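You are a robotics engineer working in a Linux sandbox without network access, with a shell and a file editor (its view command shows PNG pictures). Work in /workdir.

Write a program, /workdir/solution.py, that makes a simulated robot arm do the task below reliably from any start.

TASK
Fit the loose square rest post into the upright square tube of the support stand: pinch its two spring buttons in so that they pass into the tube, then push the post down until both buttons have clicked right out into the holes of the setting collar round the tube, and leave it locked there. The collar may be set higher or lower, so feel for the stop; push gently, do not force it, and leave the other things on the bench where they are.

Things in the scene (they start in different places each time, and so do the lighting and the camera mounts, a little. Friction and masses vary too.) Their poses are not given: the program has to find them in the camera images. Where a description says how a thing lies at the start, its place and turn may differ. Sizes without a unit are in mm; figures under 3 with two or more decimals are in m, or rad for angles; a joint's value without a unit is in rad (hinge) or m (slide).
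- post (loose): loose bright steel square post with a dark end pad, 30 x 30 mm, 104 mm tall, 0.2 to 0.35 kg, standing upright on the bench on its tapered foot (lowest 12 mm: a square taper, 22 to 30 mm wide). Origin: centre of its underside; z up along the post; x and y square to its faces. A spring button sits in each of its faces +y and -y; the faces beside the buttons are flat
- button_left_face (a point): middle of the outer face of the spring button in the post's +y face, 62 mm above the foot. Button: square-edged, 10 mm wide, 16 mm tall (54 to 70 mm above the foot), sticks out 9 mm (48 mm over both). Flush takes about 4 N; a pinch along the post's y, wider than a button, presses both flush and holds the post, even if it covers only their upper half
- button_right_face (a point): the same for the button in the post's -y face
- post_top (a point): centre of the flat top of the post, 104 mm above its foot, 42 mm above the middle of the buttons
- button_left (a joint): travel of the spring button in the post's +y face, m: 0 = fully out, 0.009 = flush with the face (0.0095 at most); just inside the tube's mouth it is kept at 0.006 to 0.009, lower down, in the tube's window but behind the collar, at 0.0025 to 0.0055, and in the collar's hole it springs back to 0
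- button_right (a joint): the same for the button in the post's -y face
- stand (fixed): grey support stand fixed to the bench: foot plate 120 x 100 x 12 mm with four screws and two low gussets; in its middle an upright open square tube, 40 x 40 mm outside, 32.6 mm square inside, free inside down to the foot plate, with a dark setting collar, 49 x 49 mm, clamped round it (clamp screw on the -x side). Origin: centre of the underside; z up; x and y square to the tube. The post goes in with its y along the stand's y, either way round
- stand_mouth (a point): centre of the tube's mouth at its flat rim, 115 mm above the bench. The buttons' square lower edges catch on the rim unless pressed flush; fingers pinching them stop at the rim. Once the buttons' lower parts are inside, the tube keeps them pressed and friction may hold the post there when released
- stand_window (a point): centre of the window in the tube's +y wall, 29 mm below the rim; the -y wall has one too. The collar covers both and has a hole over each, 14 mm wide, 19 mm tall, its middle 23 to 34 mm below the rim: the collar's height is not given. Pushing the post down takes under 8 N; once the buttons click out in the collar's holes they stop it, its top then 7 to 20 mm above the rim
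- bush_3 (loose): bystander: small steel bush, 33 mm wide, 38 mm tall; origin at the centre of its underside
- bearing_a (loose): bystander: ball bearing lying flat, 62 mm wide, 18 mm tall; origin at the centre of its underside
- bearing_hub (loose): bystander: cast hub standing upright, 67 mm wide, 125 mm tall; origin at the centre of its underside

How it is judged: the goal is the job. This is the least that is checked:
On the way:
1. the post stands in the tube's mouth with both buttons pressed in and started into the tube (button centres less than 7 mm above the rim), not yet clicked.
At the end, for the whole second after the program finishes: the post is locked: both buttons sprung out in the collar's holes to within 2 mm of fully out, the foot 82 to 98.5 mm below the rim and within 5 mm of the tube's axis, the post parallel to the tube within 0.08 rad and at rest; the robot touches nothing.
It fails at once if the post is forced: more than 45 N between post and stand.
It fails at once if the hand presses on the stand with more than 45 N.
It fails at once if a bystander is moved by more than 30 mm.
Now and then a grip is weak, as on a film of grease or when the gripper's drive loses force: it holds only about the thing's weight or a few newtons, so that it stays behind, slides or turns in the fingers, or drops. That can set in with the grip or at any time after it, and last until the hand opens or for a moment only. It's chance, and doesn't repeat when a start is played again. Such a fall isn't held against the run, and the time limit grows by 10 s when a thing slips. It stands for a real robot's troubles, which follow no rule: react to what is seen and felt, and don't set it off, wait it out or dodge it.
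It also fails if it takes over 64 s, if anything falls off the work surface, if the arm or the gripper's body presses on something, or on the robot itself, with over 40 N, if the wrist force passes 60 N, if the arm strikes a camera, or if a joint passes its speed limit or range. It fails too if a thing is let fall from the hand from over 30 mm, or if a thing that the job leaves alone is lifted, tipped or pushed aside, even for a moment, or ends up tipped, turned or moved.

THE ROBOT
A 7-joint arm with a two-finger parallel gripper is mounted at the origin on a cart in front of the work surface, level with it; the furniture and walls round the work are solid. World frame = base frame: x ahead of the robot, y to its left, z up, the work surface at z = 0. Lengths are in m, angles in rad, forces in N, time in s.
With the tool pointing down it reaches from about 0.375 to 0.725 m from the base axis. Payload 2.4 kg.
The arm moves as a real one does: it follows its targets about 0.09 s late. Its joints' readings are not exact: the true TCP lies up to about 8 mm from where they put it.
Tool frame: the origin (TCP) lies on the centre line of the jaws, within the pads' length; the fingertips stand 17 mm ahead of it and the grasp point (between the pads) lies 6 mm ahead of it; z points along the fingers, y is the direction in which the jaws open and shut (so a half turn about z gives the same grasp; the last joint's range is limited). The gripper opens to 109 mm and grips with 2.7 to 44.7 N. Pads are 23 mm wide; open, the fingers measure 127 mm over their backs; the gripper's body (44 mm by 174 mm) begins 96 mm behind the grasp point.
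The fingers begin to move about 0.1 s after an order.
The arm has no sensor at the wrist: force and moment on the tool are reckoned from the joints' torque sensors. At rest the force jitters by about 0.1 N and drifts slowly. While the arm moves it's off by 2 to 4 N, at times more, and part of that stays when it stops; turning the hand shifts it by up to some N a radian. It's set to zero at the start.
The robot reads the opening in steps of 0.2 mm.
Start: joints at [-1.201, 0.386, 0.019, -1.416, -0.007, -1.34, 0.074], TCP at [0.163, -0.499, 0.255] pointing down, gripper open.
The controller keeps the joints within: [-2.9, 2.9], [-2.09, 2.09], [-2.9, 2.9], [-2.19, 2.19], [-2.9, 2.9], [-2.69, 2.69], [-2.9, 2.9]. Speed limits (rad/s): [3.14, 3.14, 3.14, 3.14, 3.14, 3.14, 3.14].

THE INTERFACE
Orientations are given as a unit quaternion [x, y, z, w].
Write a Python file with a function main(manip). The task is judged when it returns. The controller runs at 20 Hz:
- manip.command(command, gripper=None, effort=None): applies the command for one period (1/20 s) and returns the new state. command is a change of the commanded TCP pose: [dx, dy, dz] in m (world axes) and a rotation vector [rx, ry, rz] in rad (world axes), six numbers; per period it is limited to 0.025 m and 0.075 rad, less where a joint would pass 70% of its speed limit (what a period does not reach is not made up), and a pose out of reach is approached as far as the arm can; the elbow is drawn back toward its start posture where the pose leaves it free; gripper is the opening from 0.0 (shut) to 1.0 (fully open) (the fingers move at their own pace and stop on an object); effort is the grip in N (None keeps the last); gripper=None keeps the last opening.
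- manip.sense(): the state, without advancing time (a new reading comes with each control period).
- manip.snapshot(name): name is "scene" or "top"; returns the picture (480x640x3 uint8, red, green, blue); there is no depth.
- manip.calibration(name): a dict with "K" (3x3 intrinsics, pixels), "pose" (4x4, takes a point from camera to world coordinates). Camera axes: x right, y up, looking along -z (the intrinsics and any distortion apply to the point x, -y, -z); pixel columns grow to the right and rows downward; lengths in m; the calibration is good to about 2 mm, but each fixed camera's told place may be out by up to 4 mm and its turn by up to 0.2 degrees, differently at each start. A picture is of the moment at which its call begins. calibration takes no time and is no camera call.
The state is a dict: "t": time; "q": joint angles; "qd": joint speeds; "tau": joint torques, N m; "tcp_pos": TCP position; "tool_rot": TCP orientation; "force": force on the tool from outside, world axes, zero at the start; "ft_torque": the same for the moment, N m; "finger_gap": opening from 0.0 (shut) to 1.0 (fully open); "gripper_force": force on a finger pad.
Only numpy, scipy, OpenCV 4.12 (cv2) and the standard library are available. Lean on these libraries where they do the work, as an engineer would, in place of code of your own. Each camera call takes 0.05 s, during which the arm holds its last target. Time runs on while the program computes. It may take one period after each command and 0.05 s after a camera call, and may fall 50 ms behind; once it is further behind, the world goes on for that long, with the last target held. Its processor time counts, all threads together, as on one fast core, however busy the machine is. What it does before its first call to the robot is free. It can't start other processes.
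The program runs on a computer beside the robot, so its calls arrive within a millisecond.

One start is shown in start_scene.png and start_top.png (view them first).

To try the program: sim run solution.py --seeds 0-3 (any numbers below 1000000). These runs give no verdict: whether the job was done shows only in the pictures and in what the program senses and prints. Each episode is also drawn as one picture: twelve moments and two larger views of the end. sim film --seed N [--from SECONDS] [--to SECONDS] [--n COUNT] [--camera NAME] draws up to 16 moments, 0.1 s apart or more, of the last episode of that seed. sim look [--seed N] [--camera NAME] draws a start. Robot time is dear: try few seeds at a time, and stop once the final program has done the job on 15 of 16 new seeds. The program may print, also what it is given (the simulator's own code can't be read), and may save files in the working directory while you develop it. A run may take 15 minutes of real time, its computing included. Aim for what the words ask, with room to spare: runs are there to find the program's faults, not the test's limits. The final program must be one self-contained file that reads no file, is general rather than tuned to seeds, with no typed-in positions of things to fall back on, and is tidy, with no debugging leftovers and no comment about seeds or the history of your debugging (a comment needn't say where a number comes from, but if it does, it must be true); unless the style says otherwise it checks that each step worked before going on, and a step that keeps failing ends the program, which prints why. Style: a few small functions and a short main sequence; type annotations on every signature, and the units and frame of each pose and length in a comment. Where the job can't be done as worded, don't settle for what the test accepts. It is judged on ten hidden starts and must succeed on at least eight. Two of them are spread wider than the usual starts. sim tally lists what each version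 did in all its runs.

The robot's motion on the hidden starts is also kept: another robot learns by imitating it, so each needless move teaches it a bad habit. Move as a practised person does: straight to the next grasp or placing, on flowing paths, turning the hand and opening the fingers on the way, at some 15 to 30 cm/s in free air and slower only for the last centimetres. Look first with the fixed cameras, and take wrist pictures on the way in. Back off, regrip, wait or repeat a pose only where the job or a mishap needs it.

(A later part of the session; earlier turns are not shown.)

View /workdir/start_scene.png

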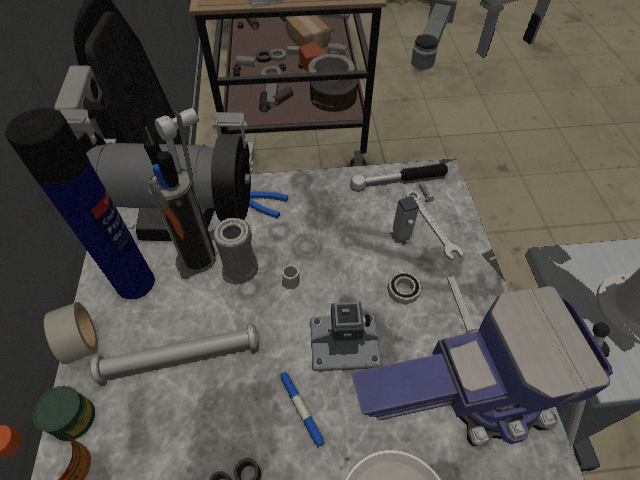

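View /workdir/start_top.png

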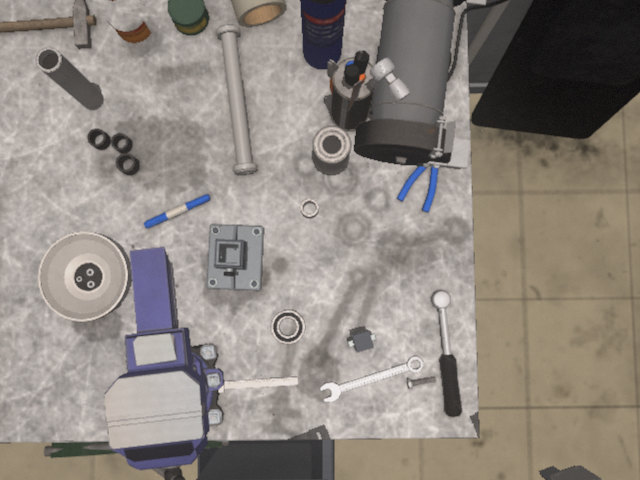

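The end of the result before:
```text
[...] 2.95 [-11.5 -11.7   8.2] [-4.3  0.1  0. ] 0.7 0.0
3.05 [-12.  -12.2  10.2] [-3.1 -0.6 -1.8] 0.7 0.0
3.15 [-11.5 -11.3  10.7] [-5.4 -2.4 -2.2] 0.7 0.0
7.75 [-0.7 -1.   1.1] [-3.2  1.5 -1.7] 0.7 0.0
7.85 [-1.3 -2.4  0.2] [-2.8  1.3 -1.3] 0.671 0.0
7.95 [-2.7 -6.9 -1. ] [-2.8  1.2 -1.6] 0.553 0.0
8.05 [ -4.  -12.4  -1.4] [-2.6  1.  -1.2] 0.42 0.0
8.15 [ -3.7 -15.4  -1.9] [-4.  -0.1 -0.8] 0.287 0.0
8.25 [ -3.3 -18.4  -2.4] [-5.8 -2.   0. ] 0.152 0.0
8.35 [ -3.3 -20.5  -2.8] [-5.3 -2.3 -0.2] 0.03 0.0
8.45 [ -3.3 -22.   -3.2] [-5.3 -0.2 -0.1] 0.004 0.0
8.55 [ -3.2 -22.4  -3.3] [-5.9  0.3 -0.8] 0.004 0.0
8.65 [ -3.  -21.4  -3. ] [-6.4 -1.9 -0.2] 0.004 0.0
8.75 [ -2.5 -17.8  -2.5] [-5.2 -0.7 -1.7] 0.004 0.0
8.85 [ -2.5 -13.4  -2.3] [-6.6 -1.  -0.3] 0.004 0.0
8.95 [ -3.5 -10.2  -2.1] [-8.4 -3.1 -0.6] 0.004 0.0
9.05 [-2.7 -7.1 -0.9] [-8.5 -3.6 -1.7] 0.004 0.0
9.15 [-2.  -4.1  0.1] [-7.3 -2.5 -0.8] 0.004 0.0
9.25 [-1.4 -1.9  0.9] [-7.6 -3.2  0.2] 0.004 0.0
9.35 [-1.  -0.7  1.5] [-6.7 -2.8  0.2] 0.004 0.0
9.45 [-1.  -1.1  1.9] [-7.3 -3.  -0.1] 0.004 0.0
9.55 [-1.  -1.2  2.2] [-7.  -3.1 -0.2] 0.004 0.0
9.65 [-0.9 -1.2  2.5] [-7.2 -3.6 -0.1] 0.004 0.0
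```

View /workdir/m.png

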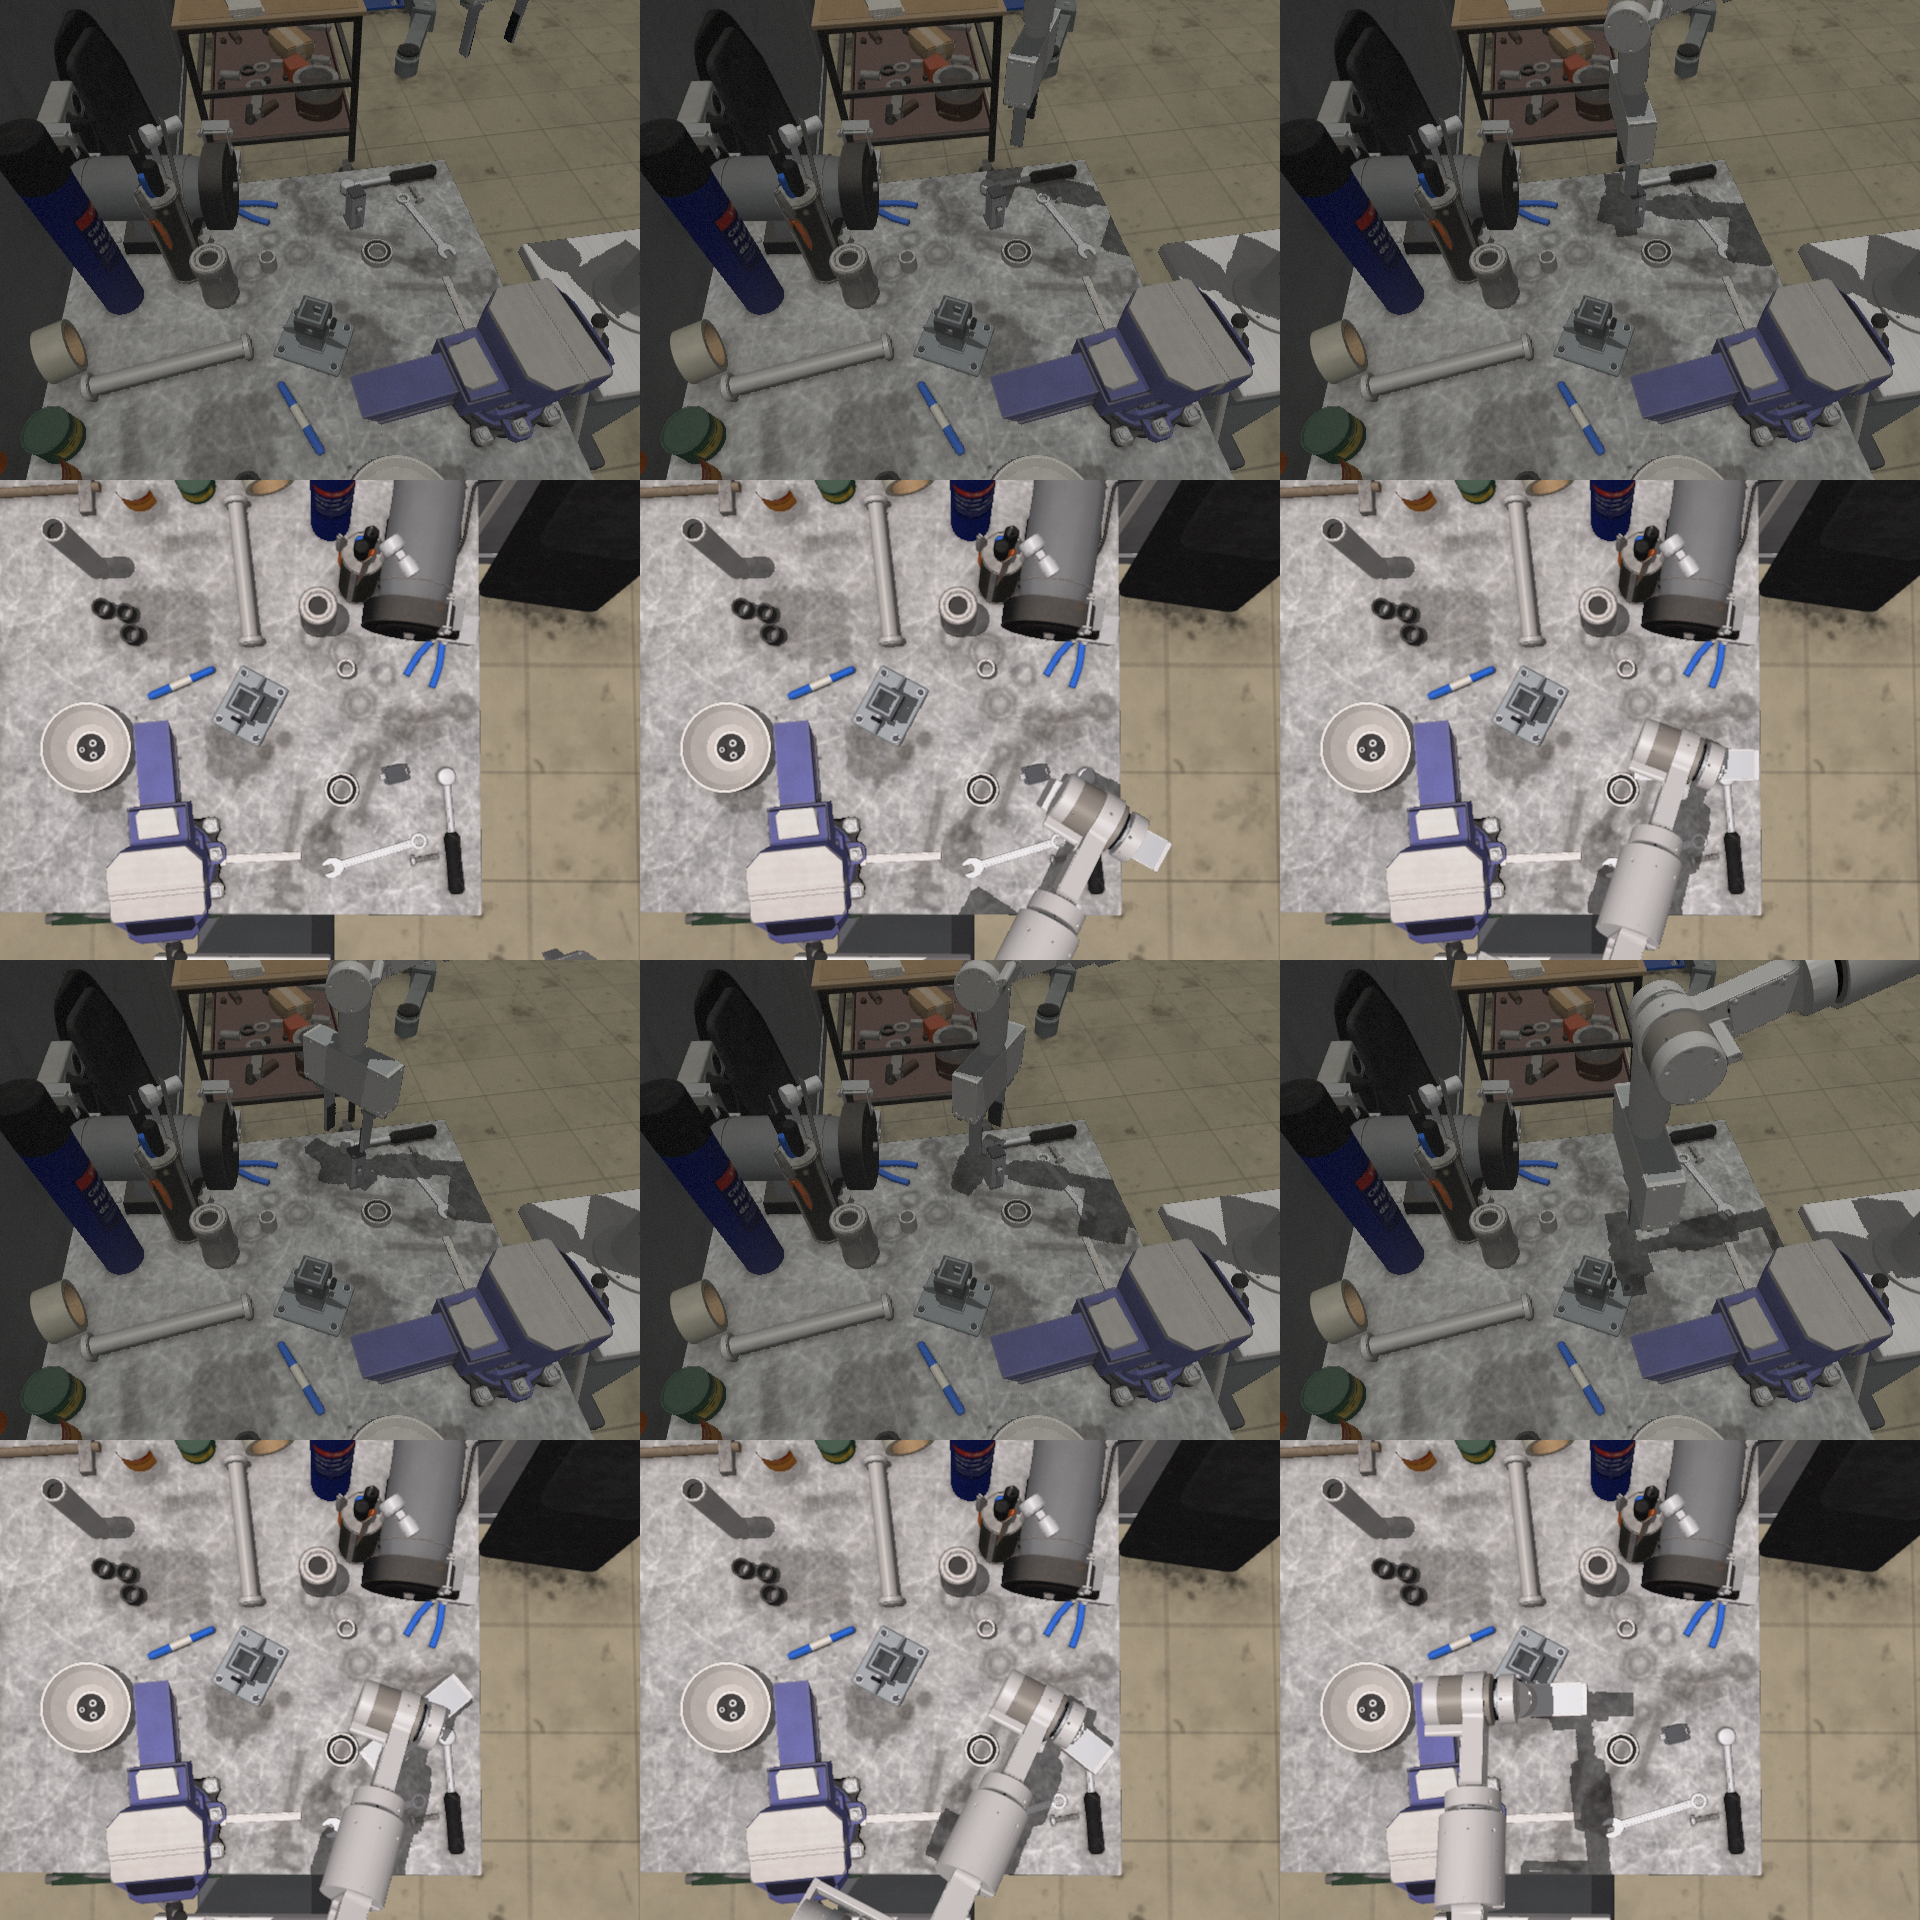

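```bash
cd /workdir; cat > ov.py <<'E'
import cv2,pickle,numpy as np,itertools
from scipy.spatial.transform import Rotation as R
cal,log,shots=pickle.load(open('data/explore.pkl','rb'))
def proj(c,X):
    P=c['K']@np.diag([1,-1,-1])@np.linalg.inv(c['pose'])[:3]; h=X@P[:,:3].T+P[:,3]; return h[...,:2]/h[...,2:]
rows=[]
for n in('scene','top'):
  row=[]
  for s in shots[1:]:
    st=s['s'];Rm=R.from_quat(st['tool_rot']).as_matrix()
    c=proj(cal[n],st['tcp_pos']+Rm@[0,0,-.08]).astype(int); o=c-[65,85]; o=np.maximum(o,0)
    im=s[n][o[1]:o[1]+170,o[0]:o[0]+130]
    if n=='scene': im=np.clip(im*1.9,0,255).astype(np.uint8)
    im=cv2.resize(im,None,fx=5,fy=5,interpolation=cv2.INTER_CUBIC)
    g=st['finger_gap']*.109/2
    pts=[p for p in itertools.product([-.022,.022],[-.087,.087],[-.09,-.15])]+[p for p in itertools.product([-.0115,.0115],[-g-.009,-g,g,g+.009],[.017])]
    for u in proj(cal[n],st['tcp_pos']+np.array(pts)@Rm.T): cv2.circle(im,tuple(((u-o+.5)*5).astype(int)),2,(255,0,0),-1)
    row.append(im)
  rows.append(row)
cv2.imwrite('m.png',np.vstack([np.hstack(r[:3]) for r in rows])[...,::-1])
cv2.imwrite('m2.png',np.vstack([np.hstack(r[3:]) for r in rows])[...,::-1])
E
python3 ov.py
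```

View /workdir/m.png

View /workdir/m2.png

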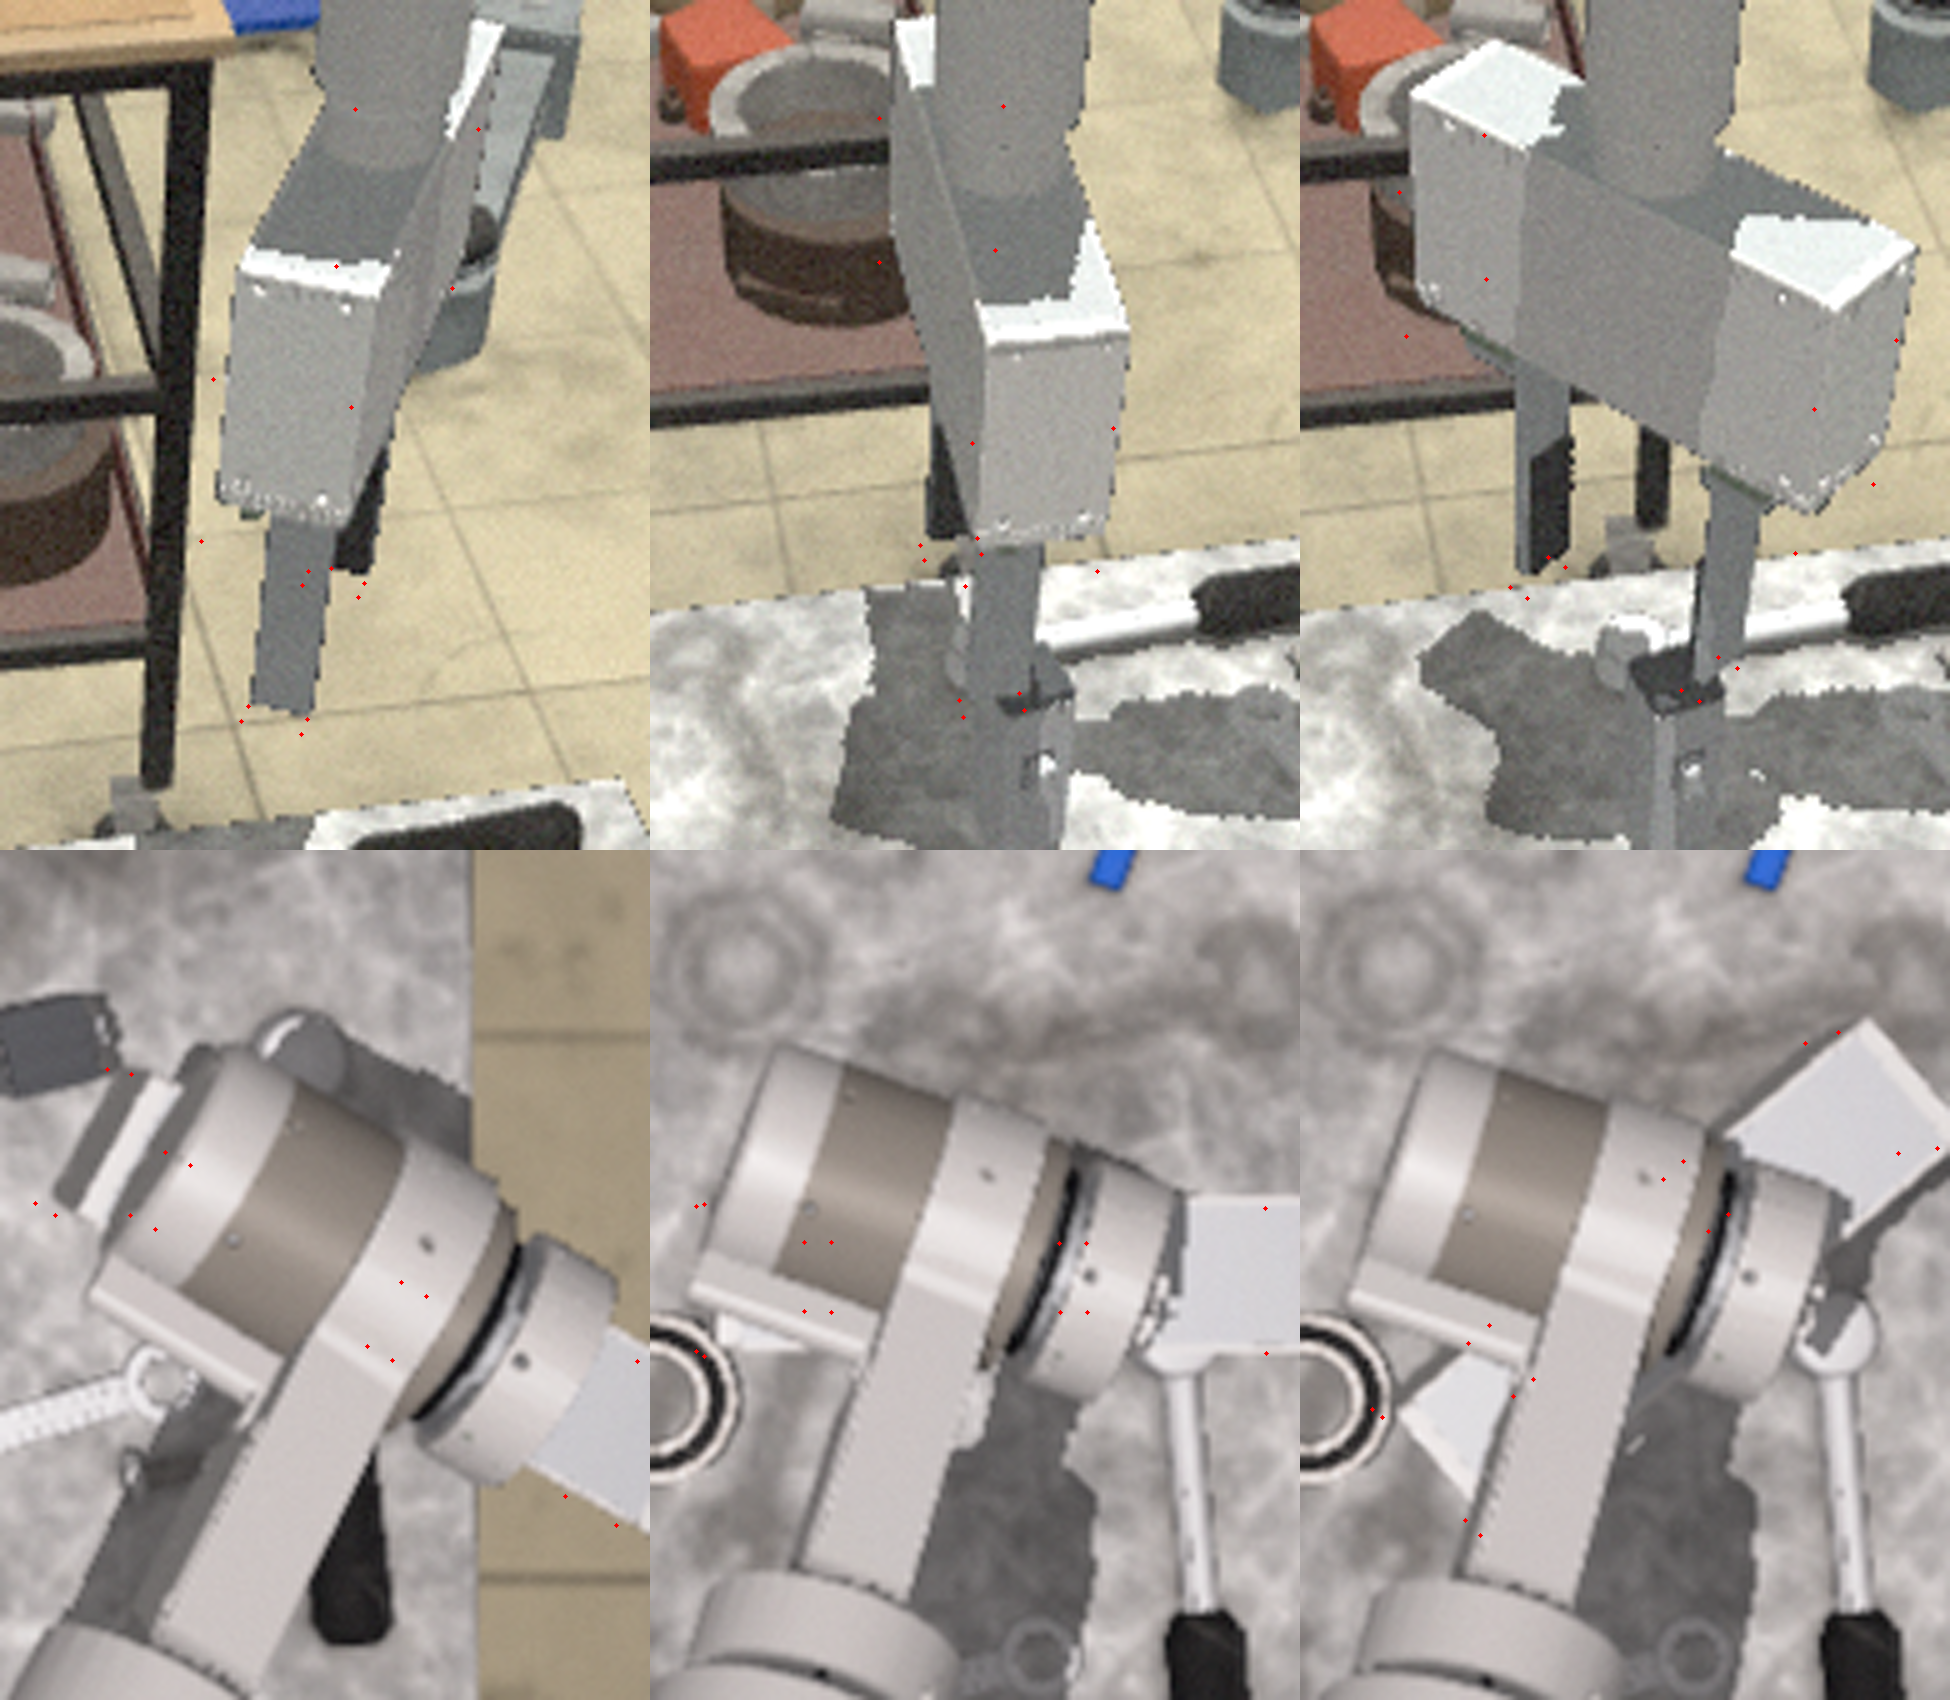

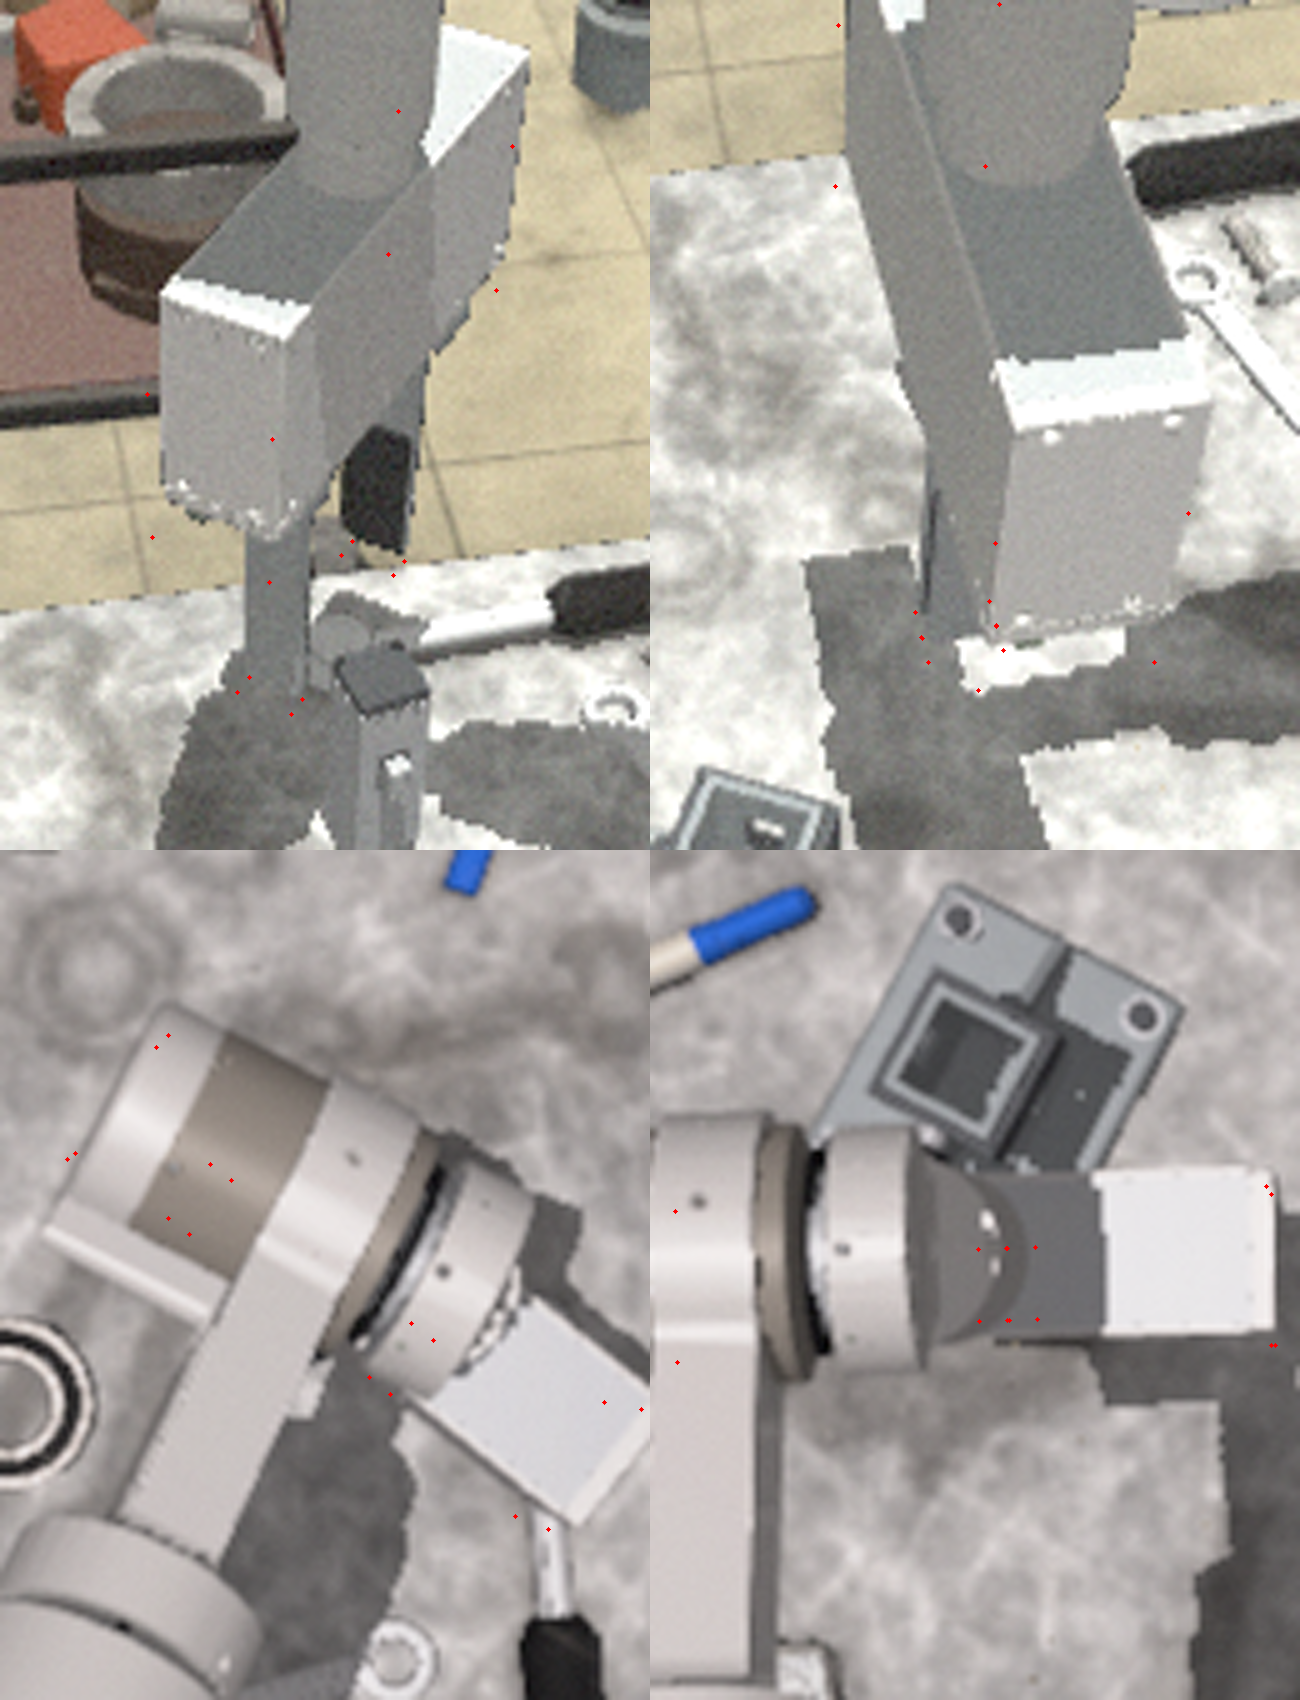

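```bash
cd /workdir; cat > vis.py <<'E'
from __future__ import annotations
import itertools
from dataclasses import dataclass
import cv2
import numpy as np
from scipy.spatial.transform import Rotation
cv2.setNumThreads(1)
Array = np.ndarray
POST_H, RIM_Z = .104, .115
REACH = (0.30, 0.78, -0.50, 0.30)

def yawed(yaw): return Rotation.from_rotvec(np.multiply.outer(yaw, [0, 0, 1.])).as_matrix()

class View:
    def __init__(self, image, calib, shift=np.zeros(3)):
        self.image = image
        self.calib = calib
        self.tone = cv2.GaussianBlur(np.log(image.astype(np.float32) + 20), (0, 0), 0.6)
        self.slopes = [cv2.Sobel(self.tone, -1, *d, scale=1 / 8) for d in ((1, 0), (0, 1))]
        self.place(shift)
    def place(self, shift):
        pose = self.calib["pose"].copy()
        pose[:3, 3] += shift
        self.eye = pose[:3, 3]
        self.matrix = self.calib["K"] @ np.diag([1, -1, -1]) @ np.linalg.inv(pose)[:3]
    def pixels(self, pts):
        h = (pts.reshape(-1,3) @ self.matrix[:, :3].T + self.matrix[:, 3]).reshape(pts.shape)
        return (h[..., :2] / h[..., 2:]).astype(np.float32)
    def plan(self, z, cell=.002):
        x0, x1, y0, y1 = REACH
        grid = np.array([[cell, 0, x0], [0, cell, y0], [0, 0, z], [0, 0, 1]])
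        size = round((x1 - x0) / cell), round((y1 - y0) / cell)
        return cv2.warpPerspective(self.tone.mean(2), self.matrix @ grid, size, flags=cv2.INTER_LINEAR | cv2.WARP_INVERSE_MAP, borderMode=cv2.BORDER_REPLICATE)

@dataclass
class Model:
    edges: Array   # n x 2 x 3
    solids: Array  # m x 2 x 3

def ring(hx, hy, z, x=0., y=0.):
    c = [(x-hx, y-hy, z), (x+hx, y-hy, z), (x+hx, y+hy, z), (x-hx, y+hy, z)]
    return list(zip(c, c[1:] + c[:1]))
def uprights(hx, hy, z0, z1, y=0.):
    return [(a, (*a[:2], z1)) for a, _ in ring(hx, hy, z0, 0, y)]
def block(hx, hy, z0, z1, y=0.):
    return [(-hx, y-hy, z0), (hx, y+hy, z1)]
def model(edges, solids, step=4.):
    out = []
    for a, b in np.array(edges, float):
        n = max(1, round(np.linalg.norm(b - a) / step))
        for u in (np.arange(n) + .5) / n:
            out.append([a + u * (b - a), a + u * (b - a) + (b - a) / np.linalg.norm(b - a)])
    return Model(np.array(out) / 1000, np.array(solids) / 1000)

POST = model(ring(15, 15, 104) + uprights(15, 15, 12, 104) + ring(11, 11, 0) + 2*(ring(5, 4.5, 70, 0, 19.5) + ring(5, 4.5, 70, 0, -19.5))
             + uprights(5, 24, 54, 70),
             [block(15, 15, 12, 104), block(11, 11, 0, 12), block(5, 24, 54, 70)])
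STAND = model(ring(60, 50, 12) + 2*(ring(20, 20, 115) + ring(16.3, 16.3, 115)) +sum((ring(4.5,4.5,14,x,y) for x in (-48,48) for y in (-38,38)),[]),
              [block(60, 50, 0, 12), block(20, 20, 12, 115), block(24.5, 24.5, 70, 102)])

def visible(m, view, pos, rot):
    eye = (view.eye - pos) @ rot
    p = m.edges[:, 0]
    ray = eye - p
    t = (m.solids[:, :, None] + np.array([2e-4, -2e-4])[:, None, None] - p) / ray
    enter, leave = t.min(1).max(-1), t.max(1).min(-1)
    return m.edges[~((leave > enter) & (leave > 0)).any(0)]

def match(view, edges, pos, rot, order=cv2.INTER_CUBIC):
    """pos k x 3, rot k x 3 x 3"""
    pts = (edges.reshape(-1, 3) @ np.swapaxes(rot, -1, -2) + pos[:, None]).reshape(len(pos), -1, 2, 3)
    uv = view.pixels(pts)
    along = uv[:, :, 1] - uv[:, :, 0]
    length = np.sqrt((along**2).sum(-1, keepdims=True))
    along /= length
    at = np.ascontiguousarray(uv[:, :, 0])
    gx, gy = (cv2.remap(s, at, None, order) for s in view.slopes)
    across = np.sqrt(((gx * along[..., 1:] - gy * along[..., :1])**2).sum(-1))
    skew = np.sqrt(((gx * along[..., :1] + gy * along[..., 1:])**2).sum(-1))
    w = length[..., 0]
    return (w*(np.log1p(across / .04) - .5*np.log1p(skew / .04))).sum(1)/w.sum(1)

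def refine(m, views, pos, rot, span, rounds=5):
    span = np.array(span, float)
    steps = np.array(list(itertools.product(*[(0, -1, 1) if s else (0,) for s in span])))
    seen = [visible(m, v, pos, rot) for v in views]
    while rounds:
        d = steps * span
        ps, rs = pos + d[:, :3], yawed(d[:, 3]) @ rot
        sc = sum(match(v, e, ps, rs) for v, e in zip(views, seen)) / len(views)
        k = sc.argmax()
        pos, rot = ps[k], rs[k]
        span = span * .65; rounds -= 1
    return sc[k], pos, rot

def find_stand(top):
    cell=.002
    total=[]
    gs={z:[cv2.Sobel(top.plan(z),-1,*d,scale=1/8) for d in((1,0),(0,1))] for z in (.012,RIM_Z)}
    best=(-9,)
    for yaw in np.arange(0,np.pi,np.pi/36):
        sc=0
        R=yawed(yaw)
        for z,(gx,gy) in gs.items():
            e=STAND.edges[np.isclose(STAND.edges[:,0,2],z)]
            for ax in (0,1):
                n=R[:2,ax]; mag=np.log1p(np.abs(gx*float(n[0])+gy*float(n[1]))/.02)-np.log1p(np.abs(gx*float(n[1])-gy*float(n[0]))/.02)
                pts=e[np.isclose(e[:,0,ax],e[:,1,ax]),0]@R.T
                k=np.zeros((81,81),np.float32); ij=np.round(pts[:,:2]/cell).astype(int)+40; np.add.at(k,(ij[:,1],ij[:,0]),1/len(ij))
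                sc=sc+cv2.filter2D(mag,-1,k)
        _,v,_,(i,j)=cv2.minMaxLoc(sc)
        if v>best[0]: best=(v,np.array([REACH[0]+i*cell,REACH[2]+j*cell,0]),R)
    return best

def draw(view,m,pos,rot,size=50,z=6,c=(0,0,.05)):
    cc=view.pixels(pos+rot@np.array(c)).astype(int); o=cc-size
    im=cv2.getRectSubPix(view.image,(2*size+1,2*size+1),tuple(map(float,cc)))
    im=np.clip(im*(130/im.mean()),0,255).astype(np.uint8)
    im=cv2.resize(im,None,fx=z,fy=z,interpolation=cv2.INTER_CUBIC)
    for u in view.pixels(visible(m,view,pos,rot)[:,0]@rot.T+pos): cv2.circle(im,tuple(((u-o+.5)*z).astype(int)),1,(255,0,0),-1)
    return im[...,::-1]
E
cat > t1.py <<'E'
from vis import *
import glob,pickle,time
ims=[];avg=[]
for f in sorted(glob.glob('data/g*')):
    d=pickle.load(open(f,'rb'));t=time.process_time()
    top,sc=[View(d[n][0],d[n+'_cal']) for n in('top','scene')]
    v,p,R=find_stand(top);t1=time.process_time()
    s,p,R=refine(STAND,[top],p,R,[.0015,.0015,0,.03],8)
    g=np.array(list(itertools.product(np.arange(-.018,.019,.002),np.arange(-.018,.019,.002),[0])))+p
    e=visible(STAND,sc,p,R); q=g[match(sc,e,g,R[None]).argmax()]
    s2,q,R2=refine(STAND,[sc],q,R,[.001,.001,0,.01],7)
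    s3,q3,R3=refine(STAND,[sc],q,R2,[.001,.001,.001,.005],7)
    y=lambda R:np.arctan2(R[1,0],R[0,0])
    print(f'{v:.2f} {s:.2f} {s2:.2f}',p.round(4),((q-p)*1e3).round(1),((q3-q)*1e3).round(1),round(y(R),3),round(y(R2)-y(R),3),round(t1-t,2),round(time.process_time()-t1,2))
    ims.append(np.hstack([draw(top,STAND,p,R,48,3),draw(sc,STAND,q,R2,48,3)]))
    A=np.eye(4);A[:3,:3]=R;A[:3,3]=p
    avg.append(cv2.warpPerspective(d['top'][0],top.matrix@A@np.array([[.0002,0,-.07],[0,.0002,-.07],[0,0,.012],[0,0,1]]),(700,700),flags=cv2.INTER_CUBIC|cv2.WARP_INVERSE_MAP))
cv2.imwrite('m.png',np.vstack([np.hstack(ims[i:i+3]) for i in (0,3,6,9)]))
cv2.imwrite('m2.png',np.mean(avg,0).astype(np.uint8))
E
python3 t1.py
```

View /workdir/m.png

View /workdir/m2.png

```text
4.67 1.53 1.55 [0.566  0.0203 0.    ] [ 5.8 -2.7  0. ] [0. 0. 0.] 0.454 -0.006 4.86 0.67
4.38 1.56 1.45 [ 0.6073 -0.0081  0.    ] [-7.8 -1.2  0. ] [ 0.  -0.3 -0.6] 2.65 0.005 5.2 0.52
4.19 1.57 1.49 [ 0.5285 -0.1087  0.    ] [-3.4  6.3  0. ] [0. 0. 0.] 2.749 -0.014 5.67 0.46
5.06 1.60 1.72 [ 0.5599 -0.0724  0.    ] [1.9 4.  0. ] [0. 0. 0.] 0.074 0.005 4.16 0.35
4.67 1.51 1.60 [ 0.5425 -0.01    0.    ] [ 3.1 -1.3  0. ] [0.1 0.1 0.1] 2.712 0.008 4.36 0.41
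5.36 1.78 1.80 [ 0.5338 -0.0696  0.    ] [ 3.7 -2.   0. ] [0.1 0.5 0.6] 2.925 0.001 4.13 0.38
4.44 1.50 1.46 [0.431  0.0139 0.    ] [2.1 1.4 0. ] [-0.1 -0.3 -0.6] -0.057 -0.008 4.08 0.36
4.86 1.53 1.71 [ 0.5989 -0.0459  0.    ] [-3.9  2.   0. ] [0.  0.2 0.4] 2.885 -0.011 3.95 0.37
4.74 1.64 1.66 [ 0.4507 -0.0124  0.    ] [3.9 0.4 0. ] [-0.   0.  -0.1] 0.293 -0.013 4.25 0.51
4.81 1.66 1.66 [ 0.5113 -0.0636  0.    ] [-7.3  1.3  0. ] [-0.1 -0.1 -0.1] 0.273 0.021 5.3 0.5
4.70 1.46 1.55 [ 0.5405 -0.0278  0.    ] [-1.4  0.6  0. ] [0.1 0.1 0.1] 2.789 0.005 5.06 0.45
4.59 1.59 1.27 [ 0.438  -0.0531  0.    ] [2.7 0.3 0. ] [0. 0. 0.] 2.673 0.009 4.35 0.45
```

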